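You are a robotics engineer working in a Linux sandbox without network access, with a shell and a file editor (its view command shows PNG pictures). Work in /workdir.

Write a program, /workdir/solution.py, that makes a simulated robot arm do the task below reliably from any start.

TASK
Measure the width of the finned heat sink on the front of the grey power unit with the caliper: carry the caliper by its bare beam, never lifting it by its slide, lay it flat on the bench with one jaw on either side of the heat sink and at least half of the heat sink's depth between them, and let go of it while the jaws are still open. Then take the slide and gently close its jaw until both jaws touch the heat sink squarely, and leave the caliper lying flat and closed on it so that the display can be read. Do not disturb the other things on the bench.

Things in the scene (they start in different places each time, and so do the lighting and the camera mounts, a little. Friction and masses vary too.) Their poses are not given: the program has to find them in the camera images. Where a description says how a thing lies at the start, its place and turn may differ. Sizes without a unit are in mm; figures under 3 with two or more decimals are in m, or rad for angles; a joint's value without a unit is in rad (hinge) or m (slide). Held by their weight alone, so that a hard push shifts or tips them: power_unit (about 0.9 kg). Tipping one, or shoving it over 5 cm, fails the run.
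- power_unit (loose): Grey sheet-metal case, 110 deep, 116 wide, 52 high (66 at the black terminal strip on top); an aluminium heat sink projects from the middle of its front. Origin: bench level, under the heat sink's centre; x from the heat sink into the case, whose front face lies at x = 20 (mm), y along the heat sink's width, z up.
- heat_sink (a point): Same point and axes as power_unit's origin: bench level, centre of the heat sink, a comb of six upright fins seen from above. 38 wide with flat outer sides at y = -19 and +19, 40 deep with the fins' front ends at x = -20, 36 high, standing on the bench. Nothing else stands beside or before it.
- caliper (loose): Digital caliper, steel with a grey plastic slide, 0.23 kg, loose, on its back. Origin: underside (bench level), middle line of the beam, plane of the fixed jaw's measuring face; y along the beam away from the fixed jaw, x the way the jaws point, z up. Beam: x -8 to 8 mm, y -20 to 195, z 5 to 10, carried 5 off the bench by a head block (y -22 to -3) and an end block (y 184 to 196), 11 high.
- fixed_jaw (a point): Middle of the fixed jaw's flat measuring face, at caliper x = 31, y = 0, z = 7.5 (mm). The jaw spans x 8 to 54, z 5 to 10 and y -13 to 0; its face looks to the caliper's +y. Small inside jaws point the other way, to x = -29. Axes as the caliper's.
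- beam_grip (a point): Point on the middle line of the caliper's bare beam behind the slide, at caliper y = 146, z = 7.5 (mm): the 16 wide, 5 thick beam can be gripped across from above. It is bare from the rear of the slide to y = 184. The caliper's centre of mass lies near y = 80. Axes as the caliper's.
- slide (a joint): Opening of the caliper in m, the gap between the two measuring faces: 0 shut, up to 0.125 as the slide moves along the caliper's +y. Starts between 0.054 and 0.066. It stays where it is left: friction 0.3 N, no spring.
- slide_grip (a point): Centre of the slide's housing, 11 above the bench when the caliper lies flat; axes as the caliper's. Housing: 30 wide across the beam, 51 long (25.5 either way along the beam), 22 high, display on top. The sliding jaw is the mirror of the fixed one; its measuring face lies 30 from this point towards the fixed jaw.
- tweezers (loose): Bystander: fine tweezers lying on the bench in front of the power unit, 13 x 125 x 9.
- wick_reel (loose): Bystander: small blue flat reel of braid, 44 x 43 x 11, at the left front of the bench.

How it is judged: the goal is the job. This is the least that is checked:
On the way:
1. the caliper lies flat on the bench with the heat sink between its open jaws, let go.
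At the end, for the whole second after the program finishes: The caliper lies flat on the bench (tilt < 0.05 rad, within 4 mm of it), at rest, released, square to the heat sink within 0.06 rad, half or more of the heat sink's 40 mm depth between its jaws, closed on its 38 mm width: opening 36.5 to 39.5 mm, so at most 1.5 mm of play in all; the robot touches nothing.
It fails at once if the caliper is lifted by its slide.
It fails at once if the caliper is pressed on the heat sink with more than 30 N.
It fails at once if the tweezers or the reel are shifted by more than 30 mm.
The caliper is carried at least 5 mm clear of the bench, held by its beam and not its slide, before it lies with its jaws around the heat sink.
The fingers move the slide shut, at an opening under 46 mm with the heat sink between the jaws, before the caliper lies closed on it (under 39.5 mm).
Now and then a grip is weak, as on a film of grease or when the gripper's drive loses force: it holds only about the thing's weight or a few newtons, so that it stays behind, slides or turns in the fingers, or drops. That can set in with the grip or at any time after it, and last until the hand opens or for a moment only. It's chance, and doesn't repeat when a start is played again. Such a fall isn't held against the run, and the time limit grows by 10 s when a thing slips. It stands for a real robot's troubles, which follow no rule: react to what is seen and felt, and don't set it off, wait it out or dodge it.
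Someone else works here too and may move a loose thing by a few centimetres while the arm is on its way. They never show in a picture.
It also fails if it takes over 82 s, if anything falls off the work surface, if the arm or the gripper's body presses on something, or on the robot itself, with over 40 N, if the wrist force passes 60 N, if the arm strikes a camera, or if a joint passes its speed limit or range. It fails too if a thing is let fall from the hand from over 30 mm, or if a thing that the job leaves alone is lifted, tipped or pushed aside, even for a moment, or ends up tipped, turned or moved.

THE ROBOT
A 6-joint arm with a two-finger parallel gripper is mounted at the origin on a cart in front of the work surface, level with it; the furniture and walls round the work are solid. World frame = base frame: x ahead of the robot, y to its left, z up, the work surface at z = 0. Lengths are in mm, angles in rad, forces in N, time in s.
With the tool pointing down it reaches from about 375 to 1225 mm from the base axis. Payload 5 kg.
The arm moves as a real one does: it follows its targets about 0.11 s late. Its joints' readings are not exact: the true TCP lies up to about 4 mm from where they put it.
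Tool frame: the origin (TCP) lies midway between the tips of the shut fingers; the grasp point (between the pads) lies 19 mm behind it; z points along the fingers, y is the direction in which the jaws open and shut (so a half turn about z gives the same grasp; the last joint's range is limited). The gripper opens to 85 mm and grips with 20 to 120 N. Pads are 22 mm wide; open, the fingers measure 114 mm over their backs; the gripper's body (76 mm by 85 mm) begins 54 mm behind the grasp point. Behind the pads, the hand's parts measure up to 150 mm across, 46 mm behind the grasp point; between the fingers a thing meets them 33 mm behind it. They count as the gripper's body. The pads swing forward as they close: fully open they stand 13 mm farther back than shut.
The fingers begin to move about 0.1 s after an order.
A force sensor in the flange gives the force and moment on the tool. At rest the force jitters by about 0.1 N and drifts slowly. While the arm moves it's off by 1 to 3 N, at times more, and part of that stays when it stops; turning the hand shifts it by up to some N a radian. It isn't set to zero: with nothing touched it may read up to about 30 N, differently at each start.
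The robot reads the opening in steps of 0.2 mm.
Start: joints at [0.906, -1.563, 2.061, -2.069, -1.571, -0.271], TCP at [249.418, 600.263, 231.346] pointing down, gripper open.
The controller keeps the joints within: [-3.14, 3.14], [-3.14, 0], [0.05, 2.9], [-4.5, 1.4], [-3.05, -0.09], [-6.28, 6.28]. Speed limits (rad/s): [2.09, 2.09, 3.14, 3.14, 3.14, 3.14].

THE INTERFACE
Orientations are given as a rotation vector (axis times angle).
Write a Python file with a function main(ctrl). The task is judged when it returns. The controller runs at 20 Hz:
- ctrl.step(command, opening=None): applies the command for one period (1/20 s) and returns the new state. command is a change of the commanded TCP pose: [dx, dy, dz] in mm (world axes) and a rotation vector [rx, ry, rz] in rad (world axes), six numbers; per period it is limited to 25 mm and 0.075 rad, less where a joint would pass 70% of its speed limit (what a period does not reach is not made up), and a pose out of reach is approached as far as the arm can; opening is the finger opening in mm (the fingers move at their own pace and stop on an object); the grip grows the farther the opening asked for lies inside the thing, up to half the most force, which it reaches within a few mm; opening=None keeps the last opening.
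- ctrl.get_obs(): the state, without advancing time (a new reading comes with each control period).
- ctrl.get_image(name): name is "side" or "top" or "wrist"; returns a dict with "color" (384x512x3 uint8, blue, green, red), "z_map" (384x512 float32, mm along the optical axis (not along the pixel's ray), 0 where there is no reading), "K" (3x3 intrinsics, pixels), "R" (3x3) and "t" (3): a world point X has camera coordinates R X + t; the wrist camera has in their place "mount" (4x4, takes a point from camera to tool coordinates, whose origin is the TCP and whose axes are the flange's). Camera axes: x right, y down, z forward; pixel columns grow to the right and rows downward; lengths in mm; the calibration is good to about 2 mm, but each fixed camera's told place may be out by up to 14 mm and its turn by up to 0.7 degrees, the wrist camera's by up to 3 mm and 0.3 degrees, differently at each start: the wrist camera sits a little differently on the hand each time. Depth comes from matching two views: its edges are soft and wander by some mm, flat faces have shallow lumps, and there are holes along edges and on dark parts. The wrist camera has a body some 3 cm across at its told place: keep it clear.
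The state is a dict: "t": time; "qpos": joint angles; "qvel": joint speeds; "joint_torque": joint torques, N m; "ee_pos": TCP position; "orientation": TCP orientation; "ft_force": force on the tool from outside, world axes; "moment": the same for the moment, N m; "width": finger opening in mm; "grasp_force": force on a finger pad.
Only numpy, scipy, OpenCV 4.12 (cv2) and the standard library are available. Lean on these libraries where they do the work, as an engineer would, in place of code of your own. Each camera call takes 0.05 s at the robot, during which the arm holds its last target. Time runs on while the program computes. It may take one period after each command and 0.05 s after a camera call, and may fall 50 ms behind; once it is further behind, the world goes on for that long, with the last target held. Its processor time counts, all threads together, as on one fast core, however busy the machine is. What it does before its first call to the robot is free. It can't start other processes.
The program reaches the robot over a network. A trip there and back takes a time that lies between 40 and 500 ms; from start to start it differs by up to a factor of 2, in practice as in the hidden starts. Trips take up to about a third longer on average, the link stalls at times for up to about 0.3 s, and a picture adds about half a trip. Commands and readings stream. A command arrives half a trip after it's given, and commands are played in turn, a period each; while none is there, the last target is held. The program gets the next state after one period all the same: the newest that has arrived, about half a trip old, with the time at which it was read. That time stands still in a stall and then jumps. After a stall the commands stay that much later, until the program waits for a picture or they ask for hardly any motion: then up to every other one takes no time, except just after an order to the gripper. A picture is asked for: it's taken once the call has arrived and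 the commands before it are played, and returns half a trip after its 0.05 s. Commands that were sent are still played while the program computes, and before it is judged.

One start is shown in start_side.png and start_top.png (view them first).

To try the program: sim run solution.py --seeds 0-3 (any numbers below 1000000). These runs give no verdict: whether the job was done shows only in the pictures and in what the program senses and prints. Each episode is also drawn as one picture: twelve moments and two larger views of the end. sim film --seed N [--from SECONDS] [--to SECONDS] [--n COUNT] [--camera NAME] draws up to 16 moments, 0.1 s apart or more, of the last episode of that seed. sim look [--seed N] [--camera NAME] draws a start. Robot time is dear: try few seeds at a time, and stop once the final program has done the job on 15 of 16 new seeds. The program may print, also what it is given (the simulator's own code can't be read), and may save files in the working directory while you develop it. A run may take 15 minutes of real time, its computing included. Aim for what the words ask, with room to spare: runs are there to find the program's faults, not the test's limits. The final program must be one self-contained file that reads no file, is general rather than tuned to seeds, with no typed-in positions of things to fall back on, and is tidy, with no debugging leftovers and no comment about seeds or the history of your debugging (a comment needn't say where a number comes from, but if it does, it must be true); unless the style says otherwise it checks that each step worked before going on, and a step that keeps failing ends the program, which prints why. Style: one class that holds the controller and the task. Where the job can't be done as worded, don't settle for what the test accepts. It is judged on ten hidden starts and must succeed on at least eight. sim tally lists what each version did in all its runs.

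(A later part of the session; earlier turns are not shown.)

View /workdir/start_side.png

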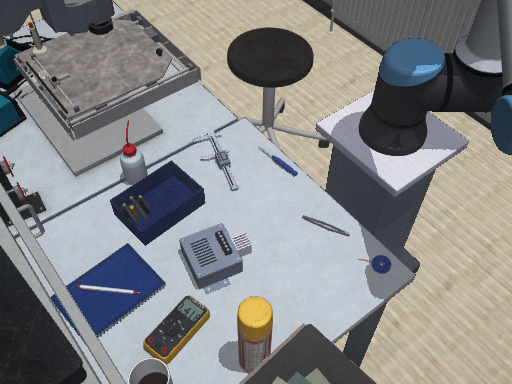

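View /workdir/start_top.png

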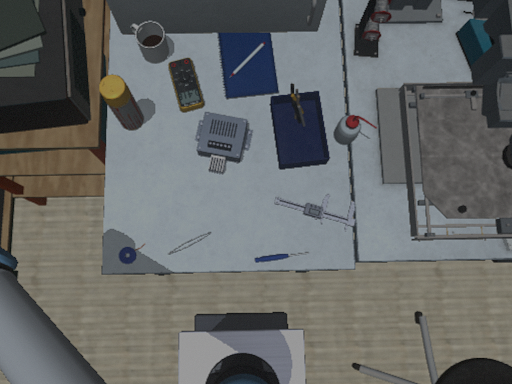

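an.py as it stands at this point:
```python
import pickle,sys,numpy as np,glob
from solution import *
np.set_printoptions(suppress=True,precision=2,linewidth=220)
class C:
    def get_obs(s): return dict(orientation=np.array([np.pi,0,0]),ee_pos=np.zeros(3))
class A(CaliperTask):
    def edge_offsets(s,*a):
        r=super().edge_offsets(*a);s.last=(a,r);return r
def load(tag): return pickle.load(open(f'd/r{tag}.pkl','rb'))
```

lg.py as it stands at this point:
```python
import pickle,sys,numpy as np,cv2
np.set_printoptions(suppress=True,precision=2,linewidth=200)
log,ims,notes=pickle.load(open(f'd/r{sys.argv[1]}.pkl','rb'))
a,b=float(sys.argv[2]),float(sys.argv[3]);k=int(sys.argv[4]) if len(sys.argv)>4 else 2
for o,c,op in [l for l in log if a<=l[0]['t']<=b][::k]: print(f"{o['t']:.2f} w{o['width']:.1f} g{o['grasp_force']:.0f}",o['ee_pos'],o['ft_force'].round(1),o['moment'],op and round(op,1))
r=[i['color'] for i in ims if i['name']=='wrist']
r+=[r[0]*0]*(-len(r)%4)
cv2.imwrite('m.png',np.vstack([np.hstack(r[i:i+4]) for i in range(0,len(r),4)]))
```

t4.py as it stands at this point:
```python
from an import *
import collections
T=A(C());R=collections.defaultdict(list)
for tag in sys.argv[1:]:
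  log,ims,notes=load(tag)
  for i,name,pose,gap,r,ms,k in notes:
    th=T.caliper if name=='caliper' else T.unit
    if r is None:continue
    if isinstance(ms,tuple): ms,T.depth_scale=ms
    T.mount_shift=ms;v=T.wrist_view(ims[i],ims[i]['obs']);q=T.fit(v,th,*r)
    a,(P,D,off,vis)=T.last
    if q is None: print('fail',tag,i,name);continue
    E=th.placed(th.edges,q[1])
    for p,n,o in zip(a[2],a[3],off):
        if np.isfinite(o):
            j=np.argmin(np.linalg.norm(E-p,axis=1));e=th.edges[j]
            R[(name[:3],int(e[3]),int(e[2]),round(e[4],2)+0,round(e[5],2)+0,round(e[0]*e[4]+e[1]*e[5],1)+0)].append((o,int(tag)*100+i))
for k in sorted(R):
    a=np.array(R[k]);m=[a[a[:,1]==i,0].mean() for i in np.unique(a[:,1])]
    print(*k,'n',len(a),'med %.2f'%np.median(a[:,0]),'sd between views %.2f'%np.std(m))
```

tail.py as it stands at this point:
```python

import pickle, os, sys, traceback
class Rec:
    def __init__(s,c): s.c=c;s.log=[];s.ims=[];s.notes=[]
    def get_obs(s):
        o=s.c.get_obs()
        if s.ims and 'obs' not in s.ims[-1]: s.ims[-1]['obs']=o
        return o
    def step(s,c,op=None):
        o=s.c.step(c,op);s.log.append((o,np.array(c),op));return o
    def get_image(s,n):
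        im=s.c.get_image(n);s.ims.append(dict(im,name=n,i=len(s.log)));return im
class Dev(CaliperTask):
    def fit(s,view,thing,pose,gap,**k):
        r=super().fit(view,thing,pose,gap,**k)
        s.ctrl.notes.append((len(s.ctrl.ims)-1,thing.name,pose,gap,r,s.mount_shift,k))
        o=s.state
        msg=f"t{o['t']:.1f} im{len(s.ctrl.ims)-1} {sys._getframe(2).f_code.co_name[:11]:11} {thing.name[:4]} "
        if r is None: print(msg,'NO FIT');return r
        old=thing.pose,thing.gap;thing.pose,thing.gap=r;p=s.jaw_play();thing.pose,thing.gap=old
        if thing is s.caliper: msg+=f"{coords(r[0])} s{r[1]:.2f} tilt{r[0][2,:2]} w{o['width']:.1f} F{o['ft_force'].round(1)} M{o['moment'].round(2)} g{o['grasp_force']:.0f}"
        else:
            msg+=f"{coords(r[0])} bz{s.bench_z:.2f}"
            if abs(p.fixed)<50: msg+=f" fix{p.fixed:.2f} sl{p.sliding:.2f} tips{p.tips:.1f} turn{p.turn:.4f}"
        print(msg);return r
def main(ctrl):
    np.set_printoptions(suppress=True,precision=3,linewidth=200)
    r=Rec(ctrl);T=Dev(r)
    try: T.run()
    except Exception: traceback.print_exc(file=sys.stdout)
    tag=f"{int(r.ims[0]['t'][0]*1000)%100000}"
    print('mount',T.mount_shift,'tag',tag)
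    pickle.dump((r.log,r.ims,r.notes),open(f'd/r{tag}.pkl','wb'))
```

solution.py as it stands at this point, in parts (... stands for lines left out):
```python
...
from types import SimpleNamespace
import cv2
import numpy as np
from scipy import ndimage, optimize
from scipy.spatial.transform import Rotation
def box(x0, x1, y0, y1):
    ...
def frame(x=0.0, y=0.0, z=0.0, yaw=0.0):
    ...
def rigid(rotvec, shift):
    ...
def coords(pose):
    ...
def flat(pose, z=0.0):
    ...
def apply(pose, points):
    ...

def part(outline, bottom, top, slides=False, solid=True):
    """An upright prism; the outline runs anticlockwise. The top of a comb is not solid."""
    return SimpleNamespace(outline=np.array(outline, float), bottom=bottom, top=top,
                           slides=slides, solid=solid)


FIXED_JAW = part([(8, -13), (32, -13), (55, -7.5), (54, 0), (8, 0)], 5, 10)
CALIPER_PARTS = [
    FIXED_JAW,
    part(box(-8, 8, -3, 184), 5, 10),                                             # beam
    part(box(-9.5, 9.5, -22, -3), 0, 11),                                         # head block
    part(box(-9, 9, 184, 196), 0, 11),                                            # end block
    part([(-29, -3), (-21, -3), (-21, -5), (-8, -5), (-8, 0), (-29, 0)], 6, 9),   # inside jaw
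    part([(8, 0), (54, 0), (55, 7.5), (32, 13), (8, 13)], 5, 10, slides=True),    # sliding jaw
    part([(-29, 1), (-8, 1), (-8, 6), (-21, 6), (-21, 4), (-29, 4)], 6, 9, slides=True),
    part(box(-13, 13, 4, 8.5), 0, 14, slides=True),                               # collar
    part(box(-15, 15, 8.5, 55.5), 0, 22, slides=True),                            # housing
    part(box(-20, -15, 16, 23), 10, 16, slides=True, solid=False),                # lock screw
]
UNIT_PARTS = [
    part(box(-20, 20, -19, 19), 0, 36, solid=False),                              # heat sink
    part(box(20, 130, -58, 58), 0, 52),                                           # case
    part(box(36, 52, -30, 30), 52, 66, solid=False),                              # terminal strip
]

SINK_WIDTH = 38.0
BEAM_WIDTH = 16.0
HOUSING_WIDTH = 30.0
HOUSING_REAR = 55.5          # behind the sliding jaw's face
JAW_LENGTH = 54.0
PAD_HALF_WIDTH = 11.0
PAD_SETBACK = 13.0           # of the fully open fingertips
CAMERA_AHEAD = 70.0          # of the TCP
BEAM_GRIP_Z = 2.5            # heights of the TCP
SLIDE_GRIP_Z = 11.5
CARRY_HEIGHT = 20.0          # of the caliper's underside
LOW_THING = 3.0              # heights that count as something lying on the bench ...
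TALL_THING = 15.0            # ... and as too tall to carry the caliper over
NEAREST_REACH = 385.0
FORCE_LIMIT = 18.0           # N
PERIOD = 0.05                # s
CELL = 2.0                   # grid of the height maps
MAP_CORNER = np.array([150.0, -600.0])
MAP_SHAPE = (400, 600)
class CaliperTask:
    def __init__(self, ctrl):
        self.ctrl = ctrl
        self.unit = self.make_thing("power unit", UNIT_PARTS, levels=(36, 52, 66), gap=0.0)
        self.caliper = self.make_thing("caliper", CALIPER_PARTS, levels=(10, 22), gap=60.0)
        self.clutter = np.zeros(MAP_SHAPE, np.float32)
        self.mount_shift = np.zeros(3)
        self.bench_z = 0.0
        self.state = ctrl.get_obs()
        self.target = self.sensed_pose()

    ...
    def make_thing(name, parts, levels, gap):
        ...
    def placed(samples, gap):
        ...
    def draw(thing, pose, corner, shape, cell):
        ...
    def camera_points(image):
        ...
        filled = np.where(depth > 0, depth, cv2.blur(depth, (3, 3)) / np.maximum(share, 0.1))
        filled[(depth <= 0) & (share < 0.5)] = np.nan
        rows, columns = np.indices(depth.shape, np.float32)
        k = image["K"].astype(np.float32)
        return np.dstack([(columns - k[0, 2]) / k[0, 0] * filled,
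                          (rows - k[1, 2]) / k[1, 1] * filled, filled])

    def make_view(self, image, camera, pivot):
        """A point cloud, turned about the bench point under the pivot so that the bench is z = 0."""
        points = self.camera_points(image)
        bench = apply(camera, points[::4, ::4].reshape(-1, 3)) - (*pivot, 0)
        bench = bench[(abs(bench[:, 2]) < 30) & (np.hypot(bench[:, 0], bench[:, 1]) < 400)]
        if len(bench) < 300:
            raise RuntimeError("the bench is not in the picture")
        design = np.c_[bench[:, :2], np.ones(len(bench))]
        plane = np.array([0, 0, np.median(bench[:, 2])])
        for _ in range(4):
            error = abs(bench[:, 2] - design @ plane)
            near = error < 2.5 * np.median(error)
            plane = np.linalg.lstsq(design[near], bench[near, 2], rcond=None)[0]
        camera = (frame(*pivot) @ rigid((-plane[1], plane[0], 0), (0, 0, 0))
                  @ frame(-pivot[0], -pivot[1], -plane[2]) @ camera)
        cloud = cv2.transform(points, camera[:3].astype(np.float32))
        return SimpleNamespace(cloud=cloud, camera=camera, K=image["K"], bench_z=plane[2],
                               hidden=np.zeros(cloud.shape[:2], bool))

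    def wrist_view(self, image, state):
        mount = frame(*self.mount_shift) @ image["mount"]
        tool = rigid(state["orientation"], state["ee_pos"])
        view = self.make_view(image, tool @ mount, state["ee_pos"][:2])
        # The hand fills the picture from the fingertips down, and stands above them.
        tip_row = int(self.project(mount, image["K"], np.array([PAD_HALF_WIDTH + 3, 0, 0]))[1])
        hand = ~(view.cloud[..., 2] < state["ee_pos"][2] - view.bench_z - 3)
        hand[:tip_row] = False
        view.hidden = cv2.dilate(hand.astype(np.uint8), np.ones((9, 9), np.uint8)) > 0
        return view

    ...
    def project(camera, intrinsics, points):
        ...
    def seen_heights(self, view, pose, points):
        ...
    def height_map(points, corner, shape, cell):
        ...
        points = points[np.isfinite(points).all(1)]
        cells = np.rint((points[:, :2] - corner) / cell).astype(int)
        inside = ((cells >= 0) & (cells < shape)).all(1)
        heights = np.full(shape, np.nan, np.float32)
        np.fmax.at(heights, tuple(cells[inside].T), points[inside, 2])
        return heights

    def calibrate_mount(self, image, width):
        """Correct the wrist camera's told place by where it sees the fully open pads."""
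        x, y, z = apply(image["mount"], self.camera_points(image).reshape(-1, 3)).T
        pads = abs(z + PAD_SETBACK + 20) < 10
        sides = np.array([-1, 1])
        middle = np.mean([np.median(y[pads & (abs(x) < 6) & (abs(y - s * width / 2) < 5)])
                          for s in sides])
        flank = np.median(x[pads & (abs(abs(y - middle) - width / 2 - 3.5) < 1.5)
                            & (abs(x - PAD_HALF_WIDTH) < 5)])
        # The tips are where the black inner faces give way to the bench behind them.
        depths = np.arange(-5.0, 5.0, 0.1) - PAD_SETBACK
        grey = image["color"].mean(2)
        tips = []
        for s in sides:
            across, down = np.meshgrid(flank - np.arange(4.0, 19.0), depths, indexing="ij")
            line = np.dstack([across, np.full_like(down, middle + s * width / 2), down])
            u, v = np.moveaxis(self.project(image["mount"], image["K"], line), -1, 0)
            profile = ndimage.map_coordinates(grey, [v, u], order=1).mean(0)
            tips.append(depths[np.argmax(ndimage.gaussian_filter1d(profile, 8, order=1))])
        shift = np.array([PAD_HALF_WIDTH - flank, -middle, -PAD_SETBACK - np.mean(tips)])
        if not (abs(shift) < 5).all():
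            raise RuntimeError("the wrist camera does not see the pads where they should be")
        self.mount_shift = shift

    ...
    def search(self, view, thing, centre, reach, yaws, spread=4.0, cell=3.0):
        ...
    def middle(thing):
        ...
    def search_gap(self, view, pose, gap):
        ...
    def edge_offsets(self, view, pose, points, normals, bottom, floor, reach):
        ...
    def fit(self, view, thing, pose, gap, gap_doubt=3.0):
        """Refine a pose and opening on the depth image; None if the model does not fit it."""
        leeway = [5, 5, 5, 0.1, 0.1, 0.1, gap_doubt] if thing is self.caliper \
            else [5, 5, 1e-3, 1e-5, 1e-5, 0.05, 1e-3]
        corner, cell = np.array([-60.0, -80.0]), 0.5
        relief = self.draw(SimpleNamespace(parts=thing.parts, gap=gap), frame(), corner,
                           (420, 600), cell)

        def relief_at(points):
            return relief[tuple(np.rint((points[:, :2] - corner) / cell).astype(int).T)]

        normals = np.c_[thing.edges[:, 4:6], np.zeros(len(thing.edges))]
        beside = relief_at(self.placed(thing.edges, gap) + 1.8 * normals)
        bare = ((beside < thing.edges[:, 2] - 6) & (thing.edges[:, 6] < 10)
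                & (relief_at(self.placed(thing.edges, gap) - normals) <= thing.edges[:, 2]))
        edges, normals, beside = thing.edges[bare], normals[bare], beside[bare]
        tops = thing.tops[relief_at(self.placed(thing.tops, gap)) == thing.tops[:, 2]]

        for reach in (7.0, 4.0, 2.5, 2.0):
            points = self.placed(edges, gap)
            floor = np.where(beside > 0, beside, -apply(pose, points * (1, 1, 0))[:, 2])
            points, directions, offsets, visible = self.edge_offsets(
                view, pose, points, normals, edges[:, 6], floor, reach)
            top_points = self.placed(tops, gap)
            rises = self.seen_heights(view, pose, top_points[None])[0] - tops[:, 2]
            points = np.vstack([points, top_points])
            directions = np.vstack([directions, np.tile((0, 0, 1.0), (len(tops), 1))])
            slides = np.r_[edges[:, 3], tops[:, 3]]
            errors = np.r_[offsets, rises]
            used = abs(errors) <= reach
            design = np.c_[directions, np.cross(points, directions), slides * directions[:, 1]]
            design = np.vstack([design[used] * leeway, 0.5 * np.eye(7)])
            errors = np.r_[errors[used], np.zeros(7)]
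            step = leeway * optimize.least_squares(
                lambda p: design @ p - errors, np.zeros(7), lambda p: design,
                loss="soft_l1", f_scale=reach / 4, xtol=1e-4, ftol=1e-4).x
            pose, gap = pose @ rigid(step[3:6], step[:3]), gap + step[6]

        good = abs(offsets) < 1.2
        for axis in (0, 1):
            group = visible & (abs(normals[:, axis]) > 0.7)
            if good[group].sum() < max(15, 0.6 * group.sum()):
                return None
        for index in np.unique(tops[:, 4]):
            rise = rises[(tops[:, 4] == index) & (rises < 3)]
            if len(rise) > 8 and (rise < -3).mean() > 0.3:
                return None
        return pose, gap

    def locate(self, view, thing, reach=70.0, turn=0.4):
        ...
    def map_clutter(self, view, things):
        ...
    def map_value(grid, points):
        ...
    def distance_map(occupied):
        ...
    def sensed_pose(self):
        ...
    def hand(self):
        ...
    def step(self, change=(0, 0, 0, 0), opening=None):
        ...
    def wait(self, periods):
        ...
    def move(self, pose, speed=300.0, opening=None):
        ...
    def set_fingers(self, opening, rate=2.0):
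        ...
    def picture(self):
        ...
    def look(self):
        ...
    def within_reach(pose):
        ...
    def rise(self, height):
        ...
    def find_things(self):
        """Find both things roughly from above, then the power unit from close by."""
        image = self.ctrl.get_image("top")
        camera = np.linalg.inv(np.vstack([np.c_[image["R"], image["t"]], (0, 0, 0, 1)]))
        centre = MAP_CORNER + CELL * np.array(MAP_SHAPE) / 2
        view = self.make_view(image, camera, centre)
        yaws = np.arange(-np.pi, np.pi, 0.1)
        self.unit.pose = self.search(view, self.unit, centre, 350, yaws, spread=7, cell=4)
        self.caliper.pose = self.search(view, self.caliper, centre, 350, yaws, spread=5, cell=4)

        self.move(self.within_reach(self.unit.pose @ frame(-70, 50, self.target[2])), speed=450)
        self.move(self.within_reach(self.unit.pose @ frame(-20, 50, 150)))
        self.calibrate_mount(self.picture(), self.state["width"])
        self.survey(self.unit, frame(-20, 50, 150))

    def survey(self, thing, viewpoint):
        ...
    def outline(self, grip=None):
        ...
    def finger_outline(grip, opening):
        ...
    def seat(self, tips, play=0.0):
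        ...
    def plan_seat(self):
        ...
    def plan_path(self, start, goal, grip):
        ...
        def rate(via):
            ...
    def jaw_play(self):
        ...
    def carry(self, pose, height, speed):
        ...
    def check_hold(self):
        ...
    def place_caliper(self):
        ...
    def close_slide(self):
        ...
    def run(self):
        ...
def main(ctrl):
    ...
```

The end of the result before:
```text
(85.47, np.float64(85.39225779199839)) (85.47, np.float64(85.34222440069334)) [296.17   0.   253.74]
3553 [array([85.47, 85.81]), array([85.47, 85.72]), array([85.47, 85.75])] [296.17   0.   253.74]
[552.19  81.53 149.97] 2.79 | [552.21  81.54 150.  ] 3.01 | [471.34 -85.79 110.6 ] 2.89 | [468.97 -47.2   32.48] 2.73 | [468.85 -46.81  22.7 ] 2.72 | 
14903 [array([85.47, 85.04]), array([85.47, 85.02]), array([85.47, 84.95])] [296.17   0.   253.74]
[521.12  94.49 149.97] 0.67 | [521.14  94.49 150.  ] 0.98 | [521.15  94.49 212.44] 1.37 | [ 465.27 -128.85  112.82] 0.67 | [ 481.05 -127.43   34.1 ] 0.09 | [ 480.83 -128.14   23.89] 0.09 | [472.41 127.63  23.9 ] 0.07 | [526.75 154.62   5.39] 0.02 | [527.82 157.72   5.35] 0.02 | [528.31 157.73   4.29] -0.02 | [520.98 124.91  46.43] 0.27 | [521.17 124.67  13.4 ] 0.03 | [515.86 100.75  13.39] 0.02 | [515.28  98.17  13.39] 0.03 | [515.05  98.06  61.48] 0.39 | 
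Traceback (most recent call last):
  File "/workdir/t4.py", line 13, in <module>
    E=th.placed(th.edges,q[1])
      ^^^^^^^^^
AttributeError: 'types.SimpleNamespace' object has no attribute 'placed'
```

```bash
cd /workdir; python3 - <<'E'
s=open('solution.py').read()
a=s.index('    def calibrate_mount');b=s.index('        # The tips are')
s=s[:a]+'''    def calibrate_camera(self, image, width):
        """Correct the wrist camera's depth scale and place by how it sees the fully open pads."""
        sides = np.array([-1, 1])
        for _ in range(2):
            points = self.camera_points(image).reshape(-1, 3) * self.depth_scale
            x, y, z = apply(image["mount"], points).T
            pads = abs(z + PAD_SETBACK + 20) < 10
            faces = [np.median(y[pads & (abs(x) < 6) & (abs(y - s * width / 2) < 5)])
                     for s in sides]
            self.depth_scale *= float(width / (faces[1] - faces[0]))
        middle = np.mean(faces)
        flank = np.median(x[pads & (abs(abs(y - middle) - width / 2 - 3.5) < 1.5)
                            & (abs(x - PAD_HALF_WIDTH) < 5)])
'''+s[b:]
s=s.replace('calibrate_mount','calibrate_camera')
s=s.replace('''def make_view(self, image, camera, pivot):''','''def make_view(self, image, camera, pivot, depth_scale=1.0):''').replace('''        points = self.camera_points(image)
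        bench =''','''        points = self.camera_points(image) * depth_scale
        bench =''').replace('''tool @ mount, state["ee_pos"][:2])''','''tool @ mount, state["ee_pos"][:2], self.depth_scale)''')
s=s.replace('''        self.bench_z = 0.0
''','''        self.depth_scale = 1.0
        self.bench_z = 0.0
''',1)
open('solution.py','w').write(s)
s=open('t4.py').read()
s=s.replace("th.placed","T.placed").replace("    if isinstance(ms,tuple): ms,T.depth_scale=ms\n    T.mount_shift=ms;","    ").replace("  log,ims,notes=load(tag)\n","  log,ims,notes=load(tag);T.calibrate_camera(ims[1],ims[1]['obs']['width']);print(tag,T.depth_scale,T.mount_shift)\n")
s=s.replace("    E=T","    if len(sys.argv)<4:print(i,name,coords(q[0])*(1,1,1,100),round(q[1],2),round(v.bench_z,2))\n    E=T")
open('t4.py','w').write(s)
E
python3 t4.py 3553 14903
```

```text
3553 0.9961309687762518 [ 0.01 -0.71  2.35]
2 power unit [576.53  41.06  -0.     3.46] 0.0 1.78
3 caliper [ 388.4  -156.24    0.07  -63.71] 63.22 1.5
4 caliper [ 388.01 -156.36    0.12  -63.72] 63.84 1.05
5 caliper [ 388.36 -155.86   17.13  -63.71] 63.32 1.0
14903 1.0052317448902846 [-0.11 -0.66 -1.45]
3 power unit [542.47  32.3   -0.   -21.21] 0.0 0.97
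4 caliper [ 453.74 -262.63    0.16  -20.02] 65.11 0.78
5 caliper [ 453.9  -262.58    0.24  -19.89] 65.27 0.61
6 caliper [ 453.88 -263.1    17.26  -19.74] 65.9 0.66
7 caliper [443.63  -7.07  17.52 -21.14] 65.91 0.65
7 power unit [543.13  32.68  -0.   -21.13] 0.0 0.65
8 caliper [497.98  19.86   0.16 -21.08] 65.91 0.7
8 power unit [542.99  32.55  -0.   -21.13] 0.0 0.7
9 caliper [498.36  23.1    0.3  -21.5 ] 65.91 0.69
9 power unit [543.23  34.06  -0.   -22.41] 0.0 0.69
10 caliper [498.46  23.16   0.08 -21.8 ] 65.91 0.66
10 power unit [543.26  34.07  -0.   -22.4 ] 0.0 0.66
11 caliper [498.45  23.61   0.18 -21.95] 65.44 0.73
11 power unit [543.2   33.52  -0.   -22.7 ] 0.0 0.73
12 caliper [498.73  23.49   0.07 -21.81] 65.39 0.66
12 power unit [542.99  33.74  -0.   -23.1 ] 0.0 0.66
13 caliper [498.83  23.58  -0.04 -21.82] 40.74 0.65
13 power unit [543.12  33.66  -0.   -23.39] 0.0 0.65
14 caliper [498.79  23.26   0.13 -21.67] 38.43 0.66
14 power unit [542.93  33.11  -0.   -22.71] 0.0 0.66
15 caliper [498.57  23.09   0.07 -21.74] 38.53 0.77
15 power unit [542.9   32.8   -0.   -22.54] 0.0 0.77
cal 0 9 0.0 -1.0 3.0 n 21 med 0.32 sd between views 0.37
cal 0 9 0.0 -1.0 5.0 n 46 med 0.38 sd between views 0.23
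cal 0 9 0.0 1.0 0.0 n 84 med -0.56 sd between views 0.20
cal 0 10 -1.0 0.0 8.0 n 839 med -0.01 sd between views 0.07
cal 0 10 0.0 -1.0 13.0 n 69 med -0.55 sd between views 0.10
cal 0 10 0.0 1.0 0.0 n 98 med 0.33 sd between views 0.11
cal 0 10 0.23 -0.97 20.1 n 87 med 0.35 sd between views 0.24
cal 0 10 0.99 0.13 53.5 n 16 med 0.46 sd between views 0.32
cal 0 10 1.0 0.0 8.0 n 798 med -0.02 sd between views 0.07
cal 0 11 -1.0 0.0 9.0 n 24 med -0.22 sd between views 0.32
cal 0 11 -1.0 0.0 9.5 n 58 med 0.26 sd between views 0.14
cal 0 11 0.0 -1.0 22.0 n 44 med -0.64 sd between views 0.07
cal 0 11 0.0 1.0 196.0 n 40 med -0.08 sd between views 0.21
cal 0 11 1.0 0.0 9.0 n 24 med -0.31 sd between views 0.21
cal 0 11 1.0 0.0 9.5 n 25 med 0.20 sd between views 0.25
cal 1 9 0.0 -1.0 -1.0 n 180 med -0.12 sd between views 0.19
cal 1 9 0.0 1.0 4.0 n 45 med -0.16 sd between views 0.26
cal 1 9 0.0 1.0 6.0 n 59 med -0.08 sd between views 0.23
cal 1 10 0.0 -1.0 0.0 n 372 med -0.06 sd between views 0.15
cal 1 10 0.0 1.0 13.0 n 148 med -0.01 sd between views 0.17
cal 1 10 0.23 0.97 20.1 n 206 med 0.70 sd between views 0.16
cal 1 10 0.99 -0.13 53.5 n 36 med 0.06 sd between views 0.24
cal 1 14 -1.0 0.0 13.0 n 12 med 0.09 sd between views 0.28
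cal 1 22 -1.0 0.0 15.0 n 287 med -0.17 sd between views 0.15
cal 1 22 0.0 -1.0 -8.5 n 270 med -0.15 sd between views 0.09
cal 1 22 0.0 1.0 55.5 n 183 med -1.66 sd between views 0.20
cal 1 22 1.0 0.0 15.0 n 378 med -0.18 sd between views 0.12
pow 0 36 -1.0 0.0 20.0 n 135 med -0.49 sd between views 0.22
pow 0 36 0.0 -1.0 19.0 n 174 med -0.04 sd between views 0.12
pow 0 36 0.0 1.0 19.0 n 248 med 0.15 sd between views 0.25
pow 0 52 -1.0 0.0 -20.0 n 587 med -0.02 sd between views 0.24
pow 0 52 0.0 -1.0 58.0 n 145 med -0.57 sd between views 0.28
pow 0 52 0.0 1.0 58.0 n 326 med -0.41 sd between views 0.28
pow 0 52 1.0 0.0 130.0 n 144 med -0.95 sd between views 0.19
```

```bash
cd /workdir; python3 - <<'E'
s=open('solution.py').read()
a=s.index('FIXED_JAW = ');b=s.index('SINK_WIDTH = ')
s=s[:a]+'''def mirrored(p):
    """The slide's counterpart of a part of the fixed jaw."""
    return part(p.outline[::-1] * (1, -1), p.bottom, p.top, slides=True)


FIXED_JAW = part([(8, -13), (31, -13), (32, -13.8), (55, -8.2), (54, 0), (8, 0)], 5, 10)
INSIDE_JAW = part([(-29, -3.9), (-21, -3.9), (-21, -5.9), (-8, -5.9), (-8, -1), (-29, -1)], 6, 9)
CALIPER_PARTS = [
    FIXED_JAW, INSIDE_JAW, mirrored(FIXED_JAW), mirrored(INSIDE_JAW),
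    part(box(-8, 8, -3, 184), 5, 10),                                     # beam
    part(box(-9.7, 9.7, -22, -3), 0, 11),                                 # head block
    part(box(-8.8, 8.8, 184, 196), 0, 11),                                # end block
    part(box(-13, 13, 4, 8.6), 0, 14, slides=True),                       # collar
    part(box(-14.9, 14.9, 8.6, 54), 0, 22, slides=True),                  # housing
    part(box(-20, -15, 16, 23), 10, 16, slides=True, solid=False),        # lock screw
]
UNIT_PARTS = [
    part(box(-19.6, 20, -19, 19), 0, 36, solid=False),                    # heat sink
    part(box(20, 129.1, -57.5, 57.5), 0, 52),                             # case
    part(box(36, 52, -30, 30), 52, 66, solid=False),                      # terminal strip
]

'''+s[b:]
s=s.replace("good = abs(offsets) < 1.2","good = abs(offsets) < 1.6")
open('solution.py','w').write(s)
E
python3 t4.py 3553 14903
```

```text
3553 0.9961309687762518 [ 0.01 -0.71  2.35]
2 power unit [576.8   40.94  -0.     3.5 ] 0.0 1.78
3 caliper [ 388.53 -155.99    0.09  -63.75] 62.96 1.5
4 caliper [ 387.97 -156.34    0.09  -63.74] 63.66 1.05
5 caliper [ 388.26 -155.86   17.17  -63.77] 63.29 1.0
14903 1.0052317448902846 [-0.11 -0.66 -1.45]
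3 power unit [542.79  32.2   -0.   -21.2 ] 0.0 0.97
4 caliper [ 453.72 -262.23    0.2   -20.12] 64.76 0.78
5 caliper [ 453.83 -262.59    0.23  -19.94] 65.25 0.61
6 caliper [ 453.78 -263.11   17.27  -19.82] 65.89 0.66
7 caliper [443.53  -7.07  17.56 -21.2 ] 65.9 0.65
7 power unit [543.06  32.67  -0.   -21.36] 0.0 0.65
8 caliper [497.87  19.9    0.18 -21.18] 65.91 0.7
8 power unit [543.18  32.61  -0.   -20.43] 0.0 0.7
9 caliper [498.27  23.14   0.3  -21.6 ] 65.92 0.69
9 power unit [543.43  34.12  -0.   -21.74] 0.0 0.69
10 caliper [498.36  23.19   0.09 -21.9 ] 65.91 0.66
10 power unit [543.34  34.18  -0.   -21.95] 0.0 0.66
11 caliper [498.55  24.18   0.15 -21.97] 64.76 0.73
11 power unit [543.21  33.64  -0.   -22.24] 0.0 0.73
12 caliper [498.85  24.17   0.08 -21.84] 64.55 0.66
12 power unit [542.97  33.81  -0.   -22.91] 0.0 0.66
13 caliper [498.85  24.02   0.12 -21.91] 40.15 0.65
13 power unit [543.08  33.77  -0.   -23.04] 0.0 0.65
14 caliper [498.83  23.68   0.05 -21.78] 37.88 0.66
14 power unit [542.91  33.24  -0.   -22.45] 0.0 0.66
15 caliper [498.52  23.58   0.24 -21.86] 38.08 0.77
15 power unit [542.9   33.09  -0.   -22.02] 0.0 0.77
cal 0 9 0.0 -1.0 3.9 n 21 med -0.03 sd between views 0.29
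cal 0 9 0.0 -1.0 5.9 n 47 med -0.06 sd between views 0.19
cal 0 9 0.0 1.0 -1.0 n 84 med -0.06 sd between views 0.14
cal 0 10 -1.0 0.0 8.0 n 843 med -0.02 sd between views 0.06
cal 0 10 0.0 -1.0 13.0 n 64 med -0.11 sd between views 0.05
cal 0 10 0.0 1.0 0.0 n 98 med -0.08 sd between views 0.16
cal 0 10 0.24 -0.97 21.0 n 87 med 0.06 sd between views 0.18
cal 0 10 0.99 0.12 53.6 n 16 med 0.59 sd between views 0.24
cal 0 10 1.0 0.0 8.0 n 797 med -0.01 sd between views 0.07
cal 0 11 -1.0 0.0 8.8 n 24 med 0.04 sd between views 0.30
cal 0 11 -1.0 0.0 9.7 n 59 med -0.01 sd between views 0.13
cal 0 11 0.0 -1.0 22.0 n 44 med -0.25 sd between views 0.09
cal 0 11 0.0 1.0 196.0 n 40 med -0.24 sd between views 0.24
cal 0 11 1.0 0.0 8.8 n 24 med -0.15 sd between views 0.20
cal 0 11 1.0 0.0 9.7 n 25 med 0.09 sd between views 0.24
cal 1 9 0.0 -1.0 -1.0 n 180 med -0.09 sd between views 0.21
cal 1 9 0.0 1.0 3.9 n 45 med -0.05 sd between views 0.28
cal 1 9 0.0 1.0 5.9 n 59 med 0.00 sd between views 0.24
cal 1 10 0.0 -1.0 0.0 n 372 med -0.08 sd between views 0.16
cal 1 10 0.0 1.0 13.0 n 136 med -0.04 sd between views 0.14
cal 1 10 0.24 0.97 21.0 n 206 med 0.04 sd between views 0.15
cal 1 10 0.99 -0.12 53.6 n 36 med 0.14 sd between views 0.24
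cal 1 14 -1.0 0.0 13.0 n 15 med -0.02 sd between views 0.35
cal 1 22 -1.0 0.0 14.9 n 282 med -0.05 sd between views 0.14
cal 1 22 0.0 -1.0 -8.6 n 270 med -0.06 sd between views 0.08
cal 1 22 0.0 1.0 54.0 n 267 med -0.32 sd between views 0.22
cal 1 22 1.0 0.0 14.9 n 365 med -0.09 sd between views 0.12
pow 0 36 -1.0 0.0 19.6 n 138 med -0.05 sd between views 0.17
pow 0 36 0.0 -1.0 19.0 n 172 med 0.03 sd between views 0.15
pow 0 36 0.0 1.0 19.0 n 236 med 0.08 sd between views 0.19
pow 0 52 -1.0 0.0 -20.0 n 583 med -0.02 sd between views 0.10
pow 0 52 0.0 -1.0 57.5 n 179 med -0.20 sd between views 0.20
pow 0 52 0.0 1.0 57.5 n 336 med -0.15 sd between views 0.21
pow 0 52 1.0 0.0 129.1 n 145 med -0.34 sd between views 0.16
```

```bash
cd /workdir; sed -i 's/184, 196)/184, 195.6)/; s/8.6, 54)/8.6, 53.7)/' solution.py; sed -i 's/r,s.mount_shift,k/r,(s.mount_shift,s.depth_scale),k/' tail.py
cat solution.py tail.py > dev.py; cat >> dev.py <<'E'
def run(s):
    s.find_things()
    free=s.distance_map(s.clutter>LOW_THING)
    print([round(float(s.map_value(free,apply(s.seat(x,1),s.outline())).min()),1) for x in(13,17.5,25,35,45)])
    s.ctrl.notes.append((s.clutter,s.unit.pose))
Dev.run=run
E
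sim run dev.py --seeds 25,28,36,45 | tee o.txt
cat > t5.py <<'E'
from an import *
T=A(C());out=[]
for tag in sys.argv[1:]:
    log,ims,notes=load(tag);cl,T.unit.pose=notes[-1];T.mount_shift,T.depth_scale=notes[-2][5];im=ims[-1];v=T.wrist_view(im,im['obs'])
    X,Y=np.meshgrid(np.arange(40,-120,-1/3),np.arange(170,-90,-1/3),indexing='ij');P=np.dstack([X,Y,X*0+3]);W=apply(T.unit.pose,P)
    u=T.project(v.camera,v.K,W);c=cv2.remap(im['color'],u,None,1)
    h=cv2.applyColorMap(np.clip((T.map_value(cl,W)+2)*16,0,255).astype('u1'),cv2.COLORMAP_TURBO)
    for p in apply(np.linalg.inv(T.unit.pose)@T.seat(17),T.outline()):
        for m in(c,h):cv2.circle(m,(int((170-p[1])*3),int((40-p[0])*3)),1,(0,0,255),-1)
    out.append(np.hstack([c,h]))
cv2.imwrite('m.png',np.vstack(out))
E
python3 t5.py $(grep -o 'tag [0-9]*' o.txt | cut -d' ' -f2)
```

View /workdir/m.png

```text
seed 25: ran (8.59 s, 0.88 s of it while the program computed)
  peaks (forces smoothed over 0.04 s; joint_speed as a share of its limit): {'wrist_N': 1.55, 'joint_speed': 0.25}
  printed:
    t7.0 im2 survey      powe  NO FIT
    t7.0 im2 survey      powe [431.018 150.321  -0.     -0.074] bz1.43
    [-1.0, -1.0, -1.0, 7.0, 17.0]
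    mount [1.653 1.313 1.2  ] tag 75683
seed 28: ran (9.21 s, 0.91 s of it while the program computed)
  peaks (forces smoothed over 0.04 s; joint_speed as a share of its limit): {'wrist_N': 1.55, 'joint_speed': 0.26}
  printed:
    t7.7 im2 survey      powe  NO FIT
    t7.7 im2 survey      powe [487.657 129.611   0.001  -0.241] bz0.20
    [-1.0, -1.0, -1.0, 3.0, 11.4]
    mount [-0.67   0.816 -0.05 ] tag 35505
seed 36: ran (8.59 s, 0.92 s of it while the program computed)
  peaks (forces smoothed over 0.04 s; joint_speed as a share of its limit): {'wrist_N': 2.09, 'joint_speed': 0.24}
  printed:
    t7.0 im2 survey      powe  NO FIT
    t7.0 im2 survey      powe [433.155  80.86   -0.     -0.054] bz1.13
    [-1.0, -1.0, -1.0, 3.0, 13.0]
    mount [ 0.037 -1.624 -0.3  ] tag 87069
seed 45: ran (8.52 s, 0.88 s of it while the program computed)
  peaks (forces smoothed over 0.04 s; joint_speed as a share of its limit): {'wrist_N': 1.55, 'joint_speed': 0.25}
  printed:
    t7.0 im2 survey      powe  NO FIT
    t7.0 im2 survey      powe [478.271 150.801   0.      0.149] bz1.20
    [-1.0, -1.0, 3.0, 12.2, 22.6]
    mount [ 1.907 -0.272  0.1  ] tag 97952
seed 25 drawn, picture: /workdir/pics/film_8_25.png
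seed 28 drawn, picture: /workdir/pics/film_8_28.png
seed 36 drawn, picture: /workdir/pics/film_8_36.png
seed 45 drawn, picture: /workdir/pics/film_8_45.png
4 run
```

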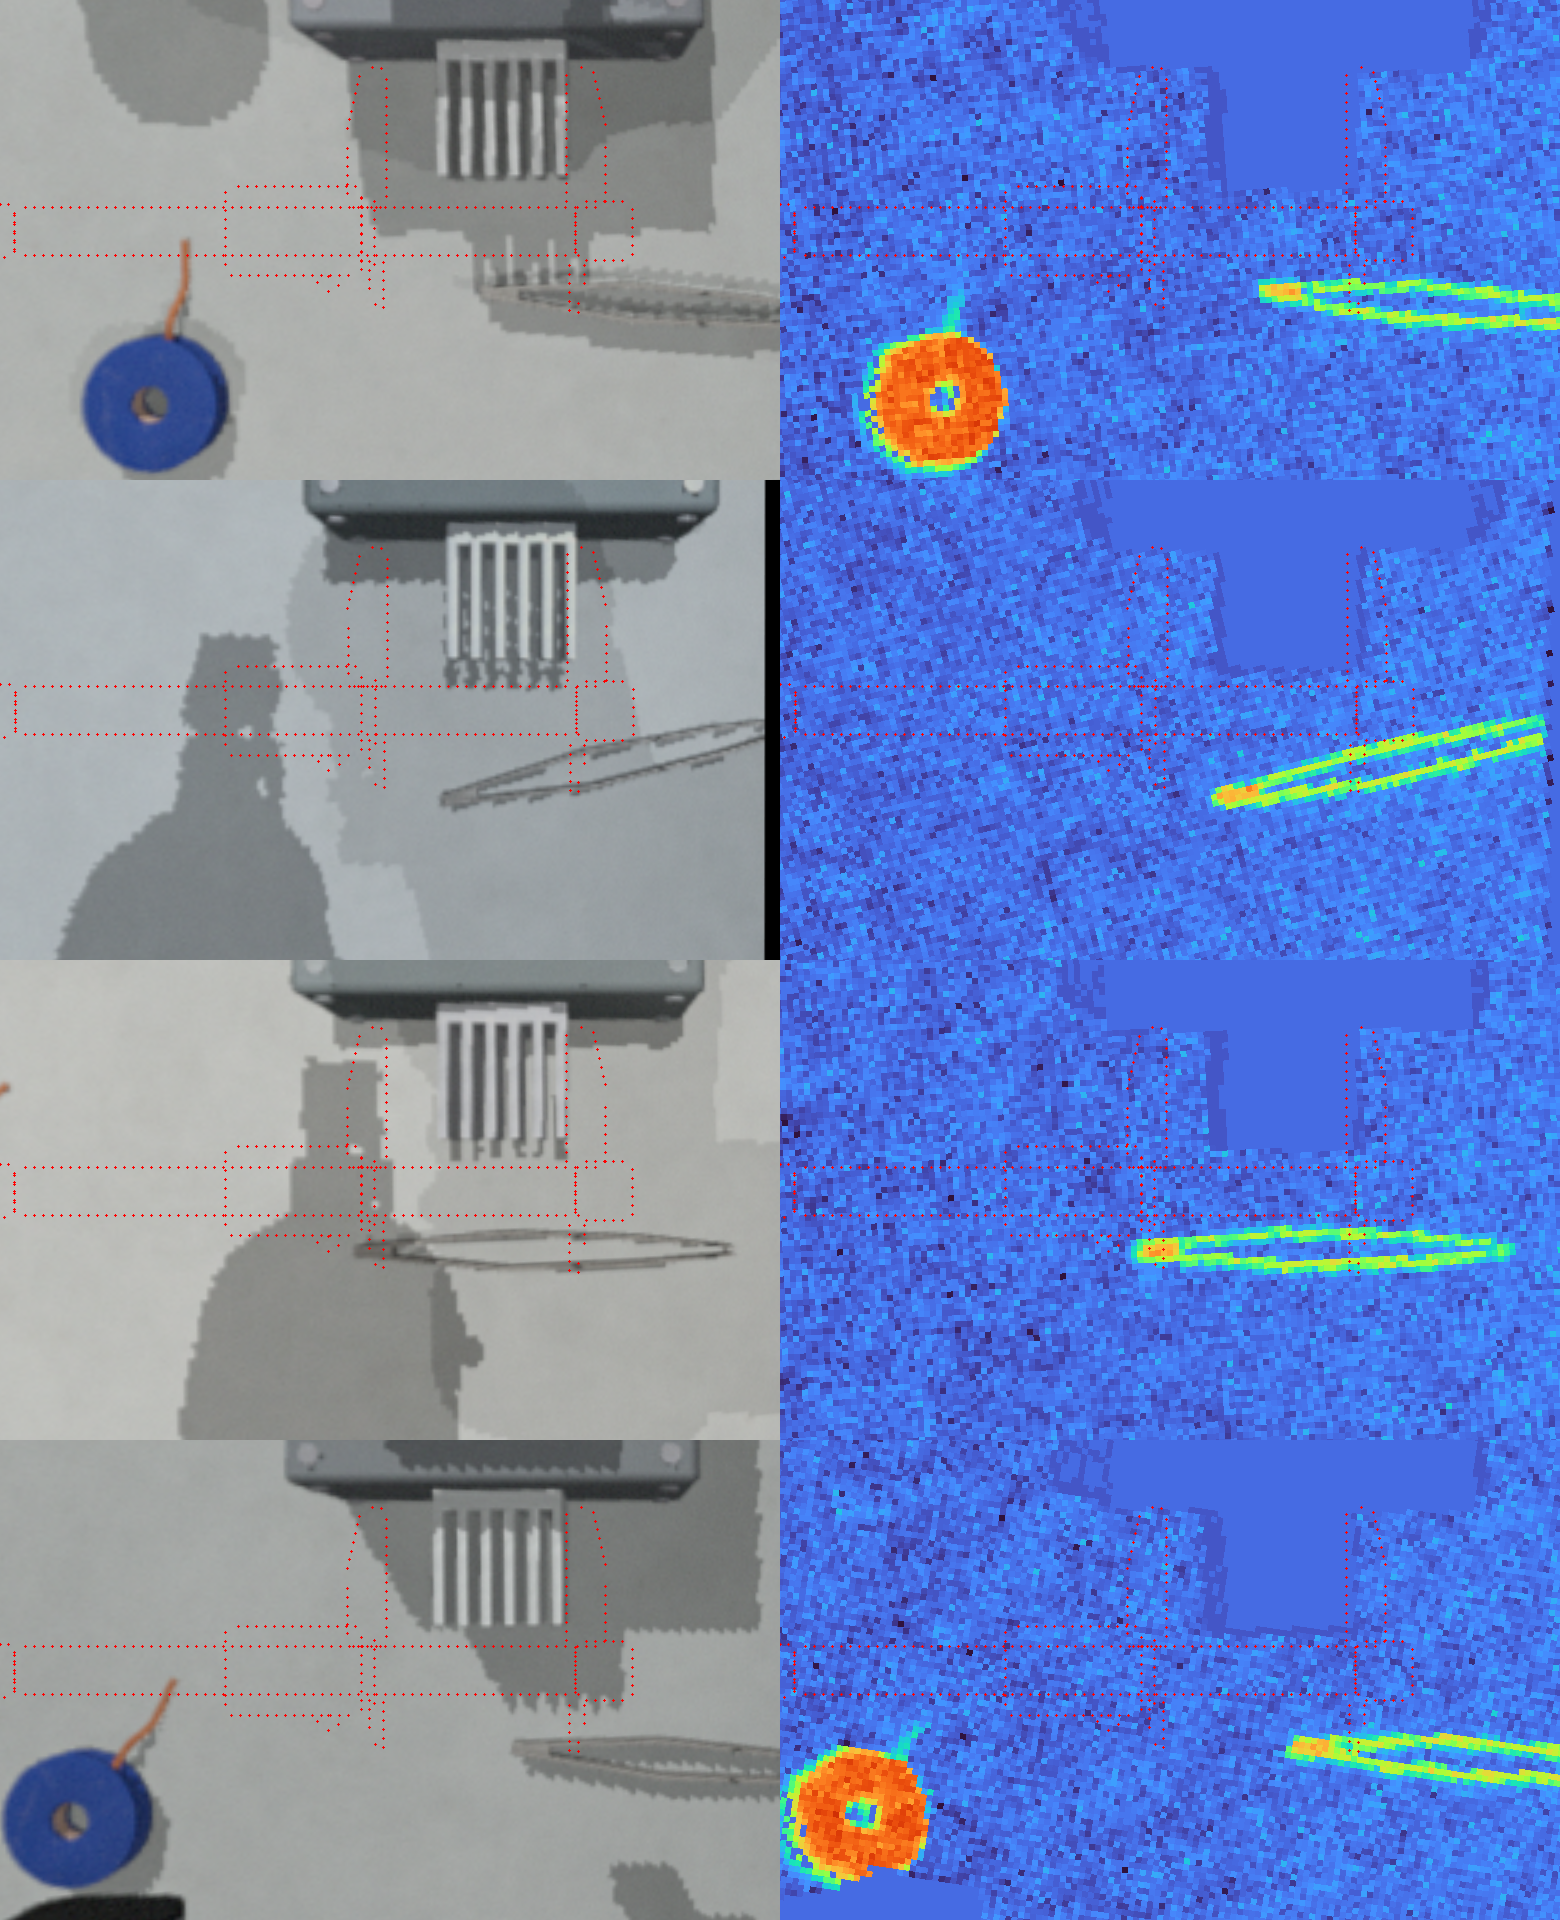

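```bash
cd /workdir; python3 lg.py 14903 14.5 23.3 2 | cut -c1-90
```

```text
14.54 w23.5 g0 [ 480.99 -128.27    4.03] [-10.3   2.8  -4.2] [0.02 0.3  0.09] None
14.63 w20.0 g0 [ 480.99 -128.28    4.04] [-10.1   2.8  -3.9] [0.03 0.29 0.09] None
14.71 w16.4 g1 [ 480.99 -128.28    4.04] [-11.    3.1  -3.3] [0.13 0.63 0.09] None
14.81 w13.8 g59 [ 481.13 -128.36    4.18] [-11.9   3.7   4.9] [0.44 0.85 0.04] None
14.91 w13.8 g59 [ 481.17 -128.38    4.22] [-11.6   3.7   2.7] [0.39 0.76 0.04] None
14.99 w13.8 g59 [ 481.17 -128.38    4.22] [-11.6   3.9   2.9] [0.39 0.76 0.03] None
15.10 w13.8 g59 [ 481.17 -128.38    4.22] [-11.6   3.8   2.9] [0.39 0.76 0.04] None
15.19 w13.8 g59 [ 481.17 -128.38    4.22] [-11.5   3.6   2.7] [0.4  0.76 0.03] None
15.23 w13.8 g59 [ 481.17 -128.38    4.22] [-11.6   3.8   3. ] [0.38 0.75 0.04] None
15.33 w13.8 g59 [ 481.18 -128.39    4.22] [-11.5   3.6   2.8] [0.38 0.75 0.04] None
15.54 w13.5 g59 [ 480.95 -128.25    4.48] [-9.9  1.9 -6.1] [-0.02  0.3   0.1 ] None
15.64 w13.5 g59 [ 480.81 -128.16    6.18] [-9.8  2.2 -6.7] [0.08 0.27 0.1 ] None
15.74 w13.5 g59 [ 480.84 -128.14    9.22] [-10.2   2.3  -7.6] [0.12 0.27 0.09] None
15.83 w13.5 g59 [ 480.78 -128.11   12.4 ] [-11.    2.5  -7.5] [0.15 0.29 0.11] None
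15.94 w13.5 g59 [ 480.82 -128.14   17.19] [-10.1   2.5  -7.6] [0.14 0.27 0.1 ] None
16.65 w13.5 g59 [ 480.82 -128.14   23.89] [-10.9   2.2  -7.7] [0.14 0.29 0.1 ] None
16.74 w13.5 g59 [ 480.83 -128.14   23.89] [-10.9   2.3  -7.9] [0.13 0.29 0.1 ] None
16.83 w13.5 g59 [ 480.83 -128.14   23.89] [-10.8   1.9  -7.7] [0.13 0.29 0.11] None
16.94 w13.5 g59 [ 480.83 -128.14   23.89] [-11.    2.1  -7.7] [0.13 0.29 0.1 ] None
17.02 w13.5 g59 [ 480.83 -128.13   23.89] [-11.1   2.   -7.7] [0.12 0.29 0.1 ] None
17.12 w13.5 g59 [ 480.65 -127.66   23.91] [-11.2   1.7  -7.4] [0.08 0.27 0.11] None
17.18 w13.5 g59 [ 480.18 -126.59   23.92] [-10.7   1.5  -7.3] [0.05 0.26 0.1 ] None
17.27 w13.5 g59 [ 478.42 -122.65   23.93] [-9.8  1.2 -7.2] [0.06 0.22 0.09] None
17.47 w13.5 g59 [ 471.85 -107.96   23.92] [-9.3  0.7 -7.5] [0.07 0.24 0.11] None
17.57 w13.5 g59 [467.04 -97.15  23.93] [-10.1   2.3  -6.6] [0.09 0.24 0.1 ] None
17.66 w13.5 g59 [461.98 -85.81  23.93] [-8.8  1.5 -7.2] [0.11 0.24 0.1 ] None
17.76 w13.5 g59 [456.31 -73.4   23.84] [-9.7  4.2 -7. ] [0.48 0.42 0.08] None
17.86 w13.5 g59 [452.33 -64.17  23.97] [-9.7  1.  -6.7] [0.   0.19 0.11] None
17.96 w13.5 g59 [446.49 -51.12  23.95] [-9.6  2.4 -7.4] [0.12 0.26 0.09] None
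18.05 w13.5 g59 [440.81 -38.52  23.92] [-10.4   1.6  -6.1] [0.15 0.31 0.1 ] None
18.15 w13.5 g59 [434.94 -25.44  23.91] [-9.9  2.3 -6.8] [0.17 0.29 0.1 ] None
18.21 w13.5 g59 [431.76 -18.38  23.9 ] [-10.5   1.7  -7.7] [0.18 0.29 0.09] None
18.29 w13.5 g59 [427.67  -9.29  23.89] [-10.6   2.1  -8.8] [0.2  0.29 0.1 ] None
18.36 w13.5 g59 [424.9   -3.03  23.93] [-9.8  1.6 -8.2] [0.19 0.28 0.09] None
18.53 w13.5 g59 [419.63   8.53  23.88] [-9.6  2.2 -7.2] [0.21 0.29 0.08] None
18.63 w13.5 g59 [418.31  11.48  23.88] [-10.4   2.5  -6.9] [0.19 0.3  0.11] None
18.74 w13.5 g59 [418.44  13.26  23.89] [-10.5   1.8  -7.2] [0.07 0.32 0.1 ] None
18.84 w13.5 g59 [420.12  16.91  23.9 ] [-10.7   1.7  -7.6] [0.05 0.32 0.1 ] None
18.95 w13.5 g59 [423.54  24.11  23.89] [-10.1   1.1  -7.3] [0.06 0.29 0.1 ] None
19.06 w13.5 g59 [428.45  34.42  23.91] [-10.3   1.9  -7.5] [0.08 0.28 0.09] None
19.17 w13.5 g59 [434.5   47.14  23.93] [-9.9  1.6 -7.4] [0.09 0.29 0.1 ] None
19.27 w13.5 g59 [440.73  60.3   23.93] [-10.3   1.3  -7.7] [0.12 0.27 0.1 ] None
19.34 w13.5 g59 [445.6   70.58  23.94] [-9.9  2.2 -6.1] [0.15 0.27 0.1 ] None
19.45 w13.5 g59 [452.56  85.31  23.94] [-11.5   2.9  -7.5] [0.16 0.27 0.1 ] None
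19.55 w13.5 g59 [458.55  98.01  23.94] [-10.2   2.6  -7.3] [0.19 0.25 0.1 ] None
19.63 w13.5 g59 [462.96 107.39  23.93] [-10.1   1.9  -6.2] [0.21 0.25 0.09] None
20.38 w13.5 g59 [472.42 127.62  23.9 ] [-10.1   2.2  -7.6] [0.14 0.27 0.09] None
20.45 w13.5 g59 [472.41 127.62  23.9 ] [-10.2   2.2  -7.4] [0.15 0.26 0.1 ] None
20.58 w13.5 g59 [472.42 127.62  23.9 ] [-10.2   2.1  -7.4] [0.13 0.26 0.1 ] None
20.68 w13.5 g59 [472.42 127.62  23.9 ] [-10.3   2.   -7.4] [0.14 0.26 0.09] None
20.75 w13.5 g59 [472.42 127.62  23.9 ] [-10.2   2.2  -7.5] [0.14 0.27 0.1 ] None
20.82 w13.5 g59 [472.44 127.71  23.9 ] [-10.1   1.8  -7.3] [0.11 0.27 0.1 ] None
20.88 w13.5 g59 [472.66 128.29  23.88] [-10.6   1.7  -7.2] [0.06 0.3  0.09] None
21.08 w13.5 g59 [476.24 137.28  23.89] [-10.7   2.3  -7.1] [0.12 0.3  0.1 ] None
21.18 w13.5 g59 [478.91 143.97  23.9 ] [-10.3   2.4  -7. ] [0.17 0.25 0.1 ] None
21.26 w13.5 g59 [480.64 148.32  23.91] [-10.4   3.1  -7.1] [0.22 0.23 0.11] None
21.36 w13.5 g59 [482.02 151.79  23.9 ] [-10.6   3.1  -7.4] [0.23 0.25 0.1 ] None
21.46 w13.5 g59 [483.07 152.76  23.86] [-10.5   2.5  -7.2] [0.17 0.33 0.09] None
21.57 w13.5 g59 [486.58 153.04  23.85] [-11.8   2.3  -6.6] [0.16 0.35 0.1 ] None
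21.68 w13.5 g59 [492.37 153.28  23.86] [-10.8   2.7  -6.4] [0.16 0.32 0.09] None
21.78 w13.5 g59 [499.3  153.55  23.88] [-10.9   2.4  -7. ] [0.15 0.29 0.09] None
21.82 w13.5 g59 [502.43 153.66  23.89] [-10.7   2.6  -7.3] [0.15 0.28 0.1 ] None
21.93 w13.5 g59 [509.96 153.96  23.9 ] [-11.3   2.5  -6.6] [0.15 0.26 0.1 ] None
22.07 w13.5 g59 [519.33 154.32  23.9 ] [-10.1   2.6  -6.8] [0.15 0.22 0.1 ] None
22.18 w13.5 g59 [524.19 154.51  23.91] [-9.9  2.5 -7.2] [0.15 0.22 0.11] None
22.27 w13.5 g59 [526.28 154.59  23.86] [-9.9  2.8 -7.3] [0.18 0.21 0.1 ] None
22.38 w13.5 g59 [526.75 154.62  23.05] [-9.9  2.7 -6.7] [0.16 0.26 0.09] None
22.46 w13.5 g59 [526.81 154.63  21.15] [-10.5   3.   -6.7] [0.15 0.28 0.1 ] None
22.53 w13.5 g59 [526.8  154.63  18.57] [-9.8  2.8 -7. ] [0.14 0.27 0.1 ] None
22.63 w13.5 g59 [526.77 154.63  14.4 ] [-10.2   2.4  -6.7] [0.16 0.26 0.1 ] None
```

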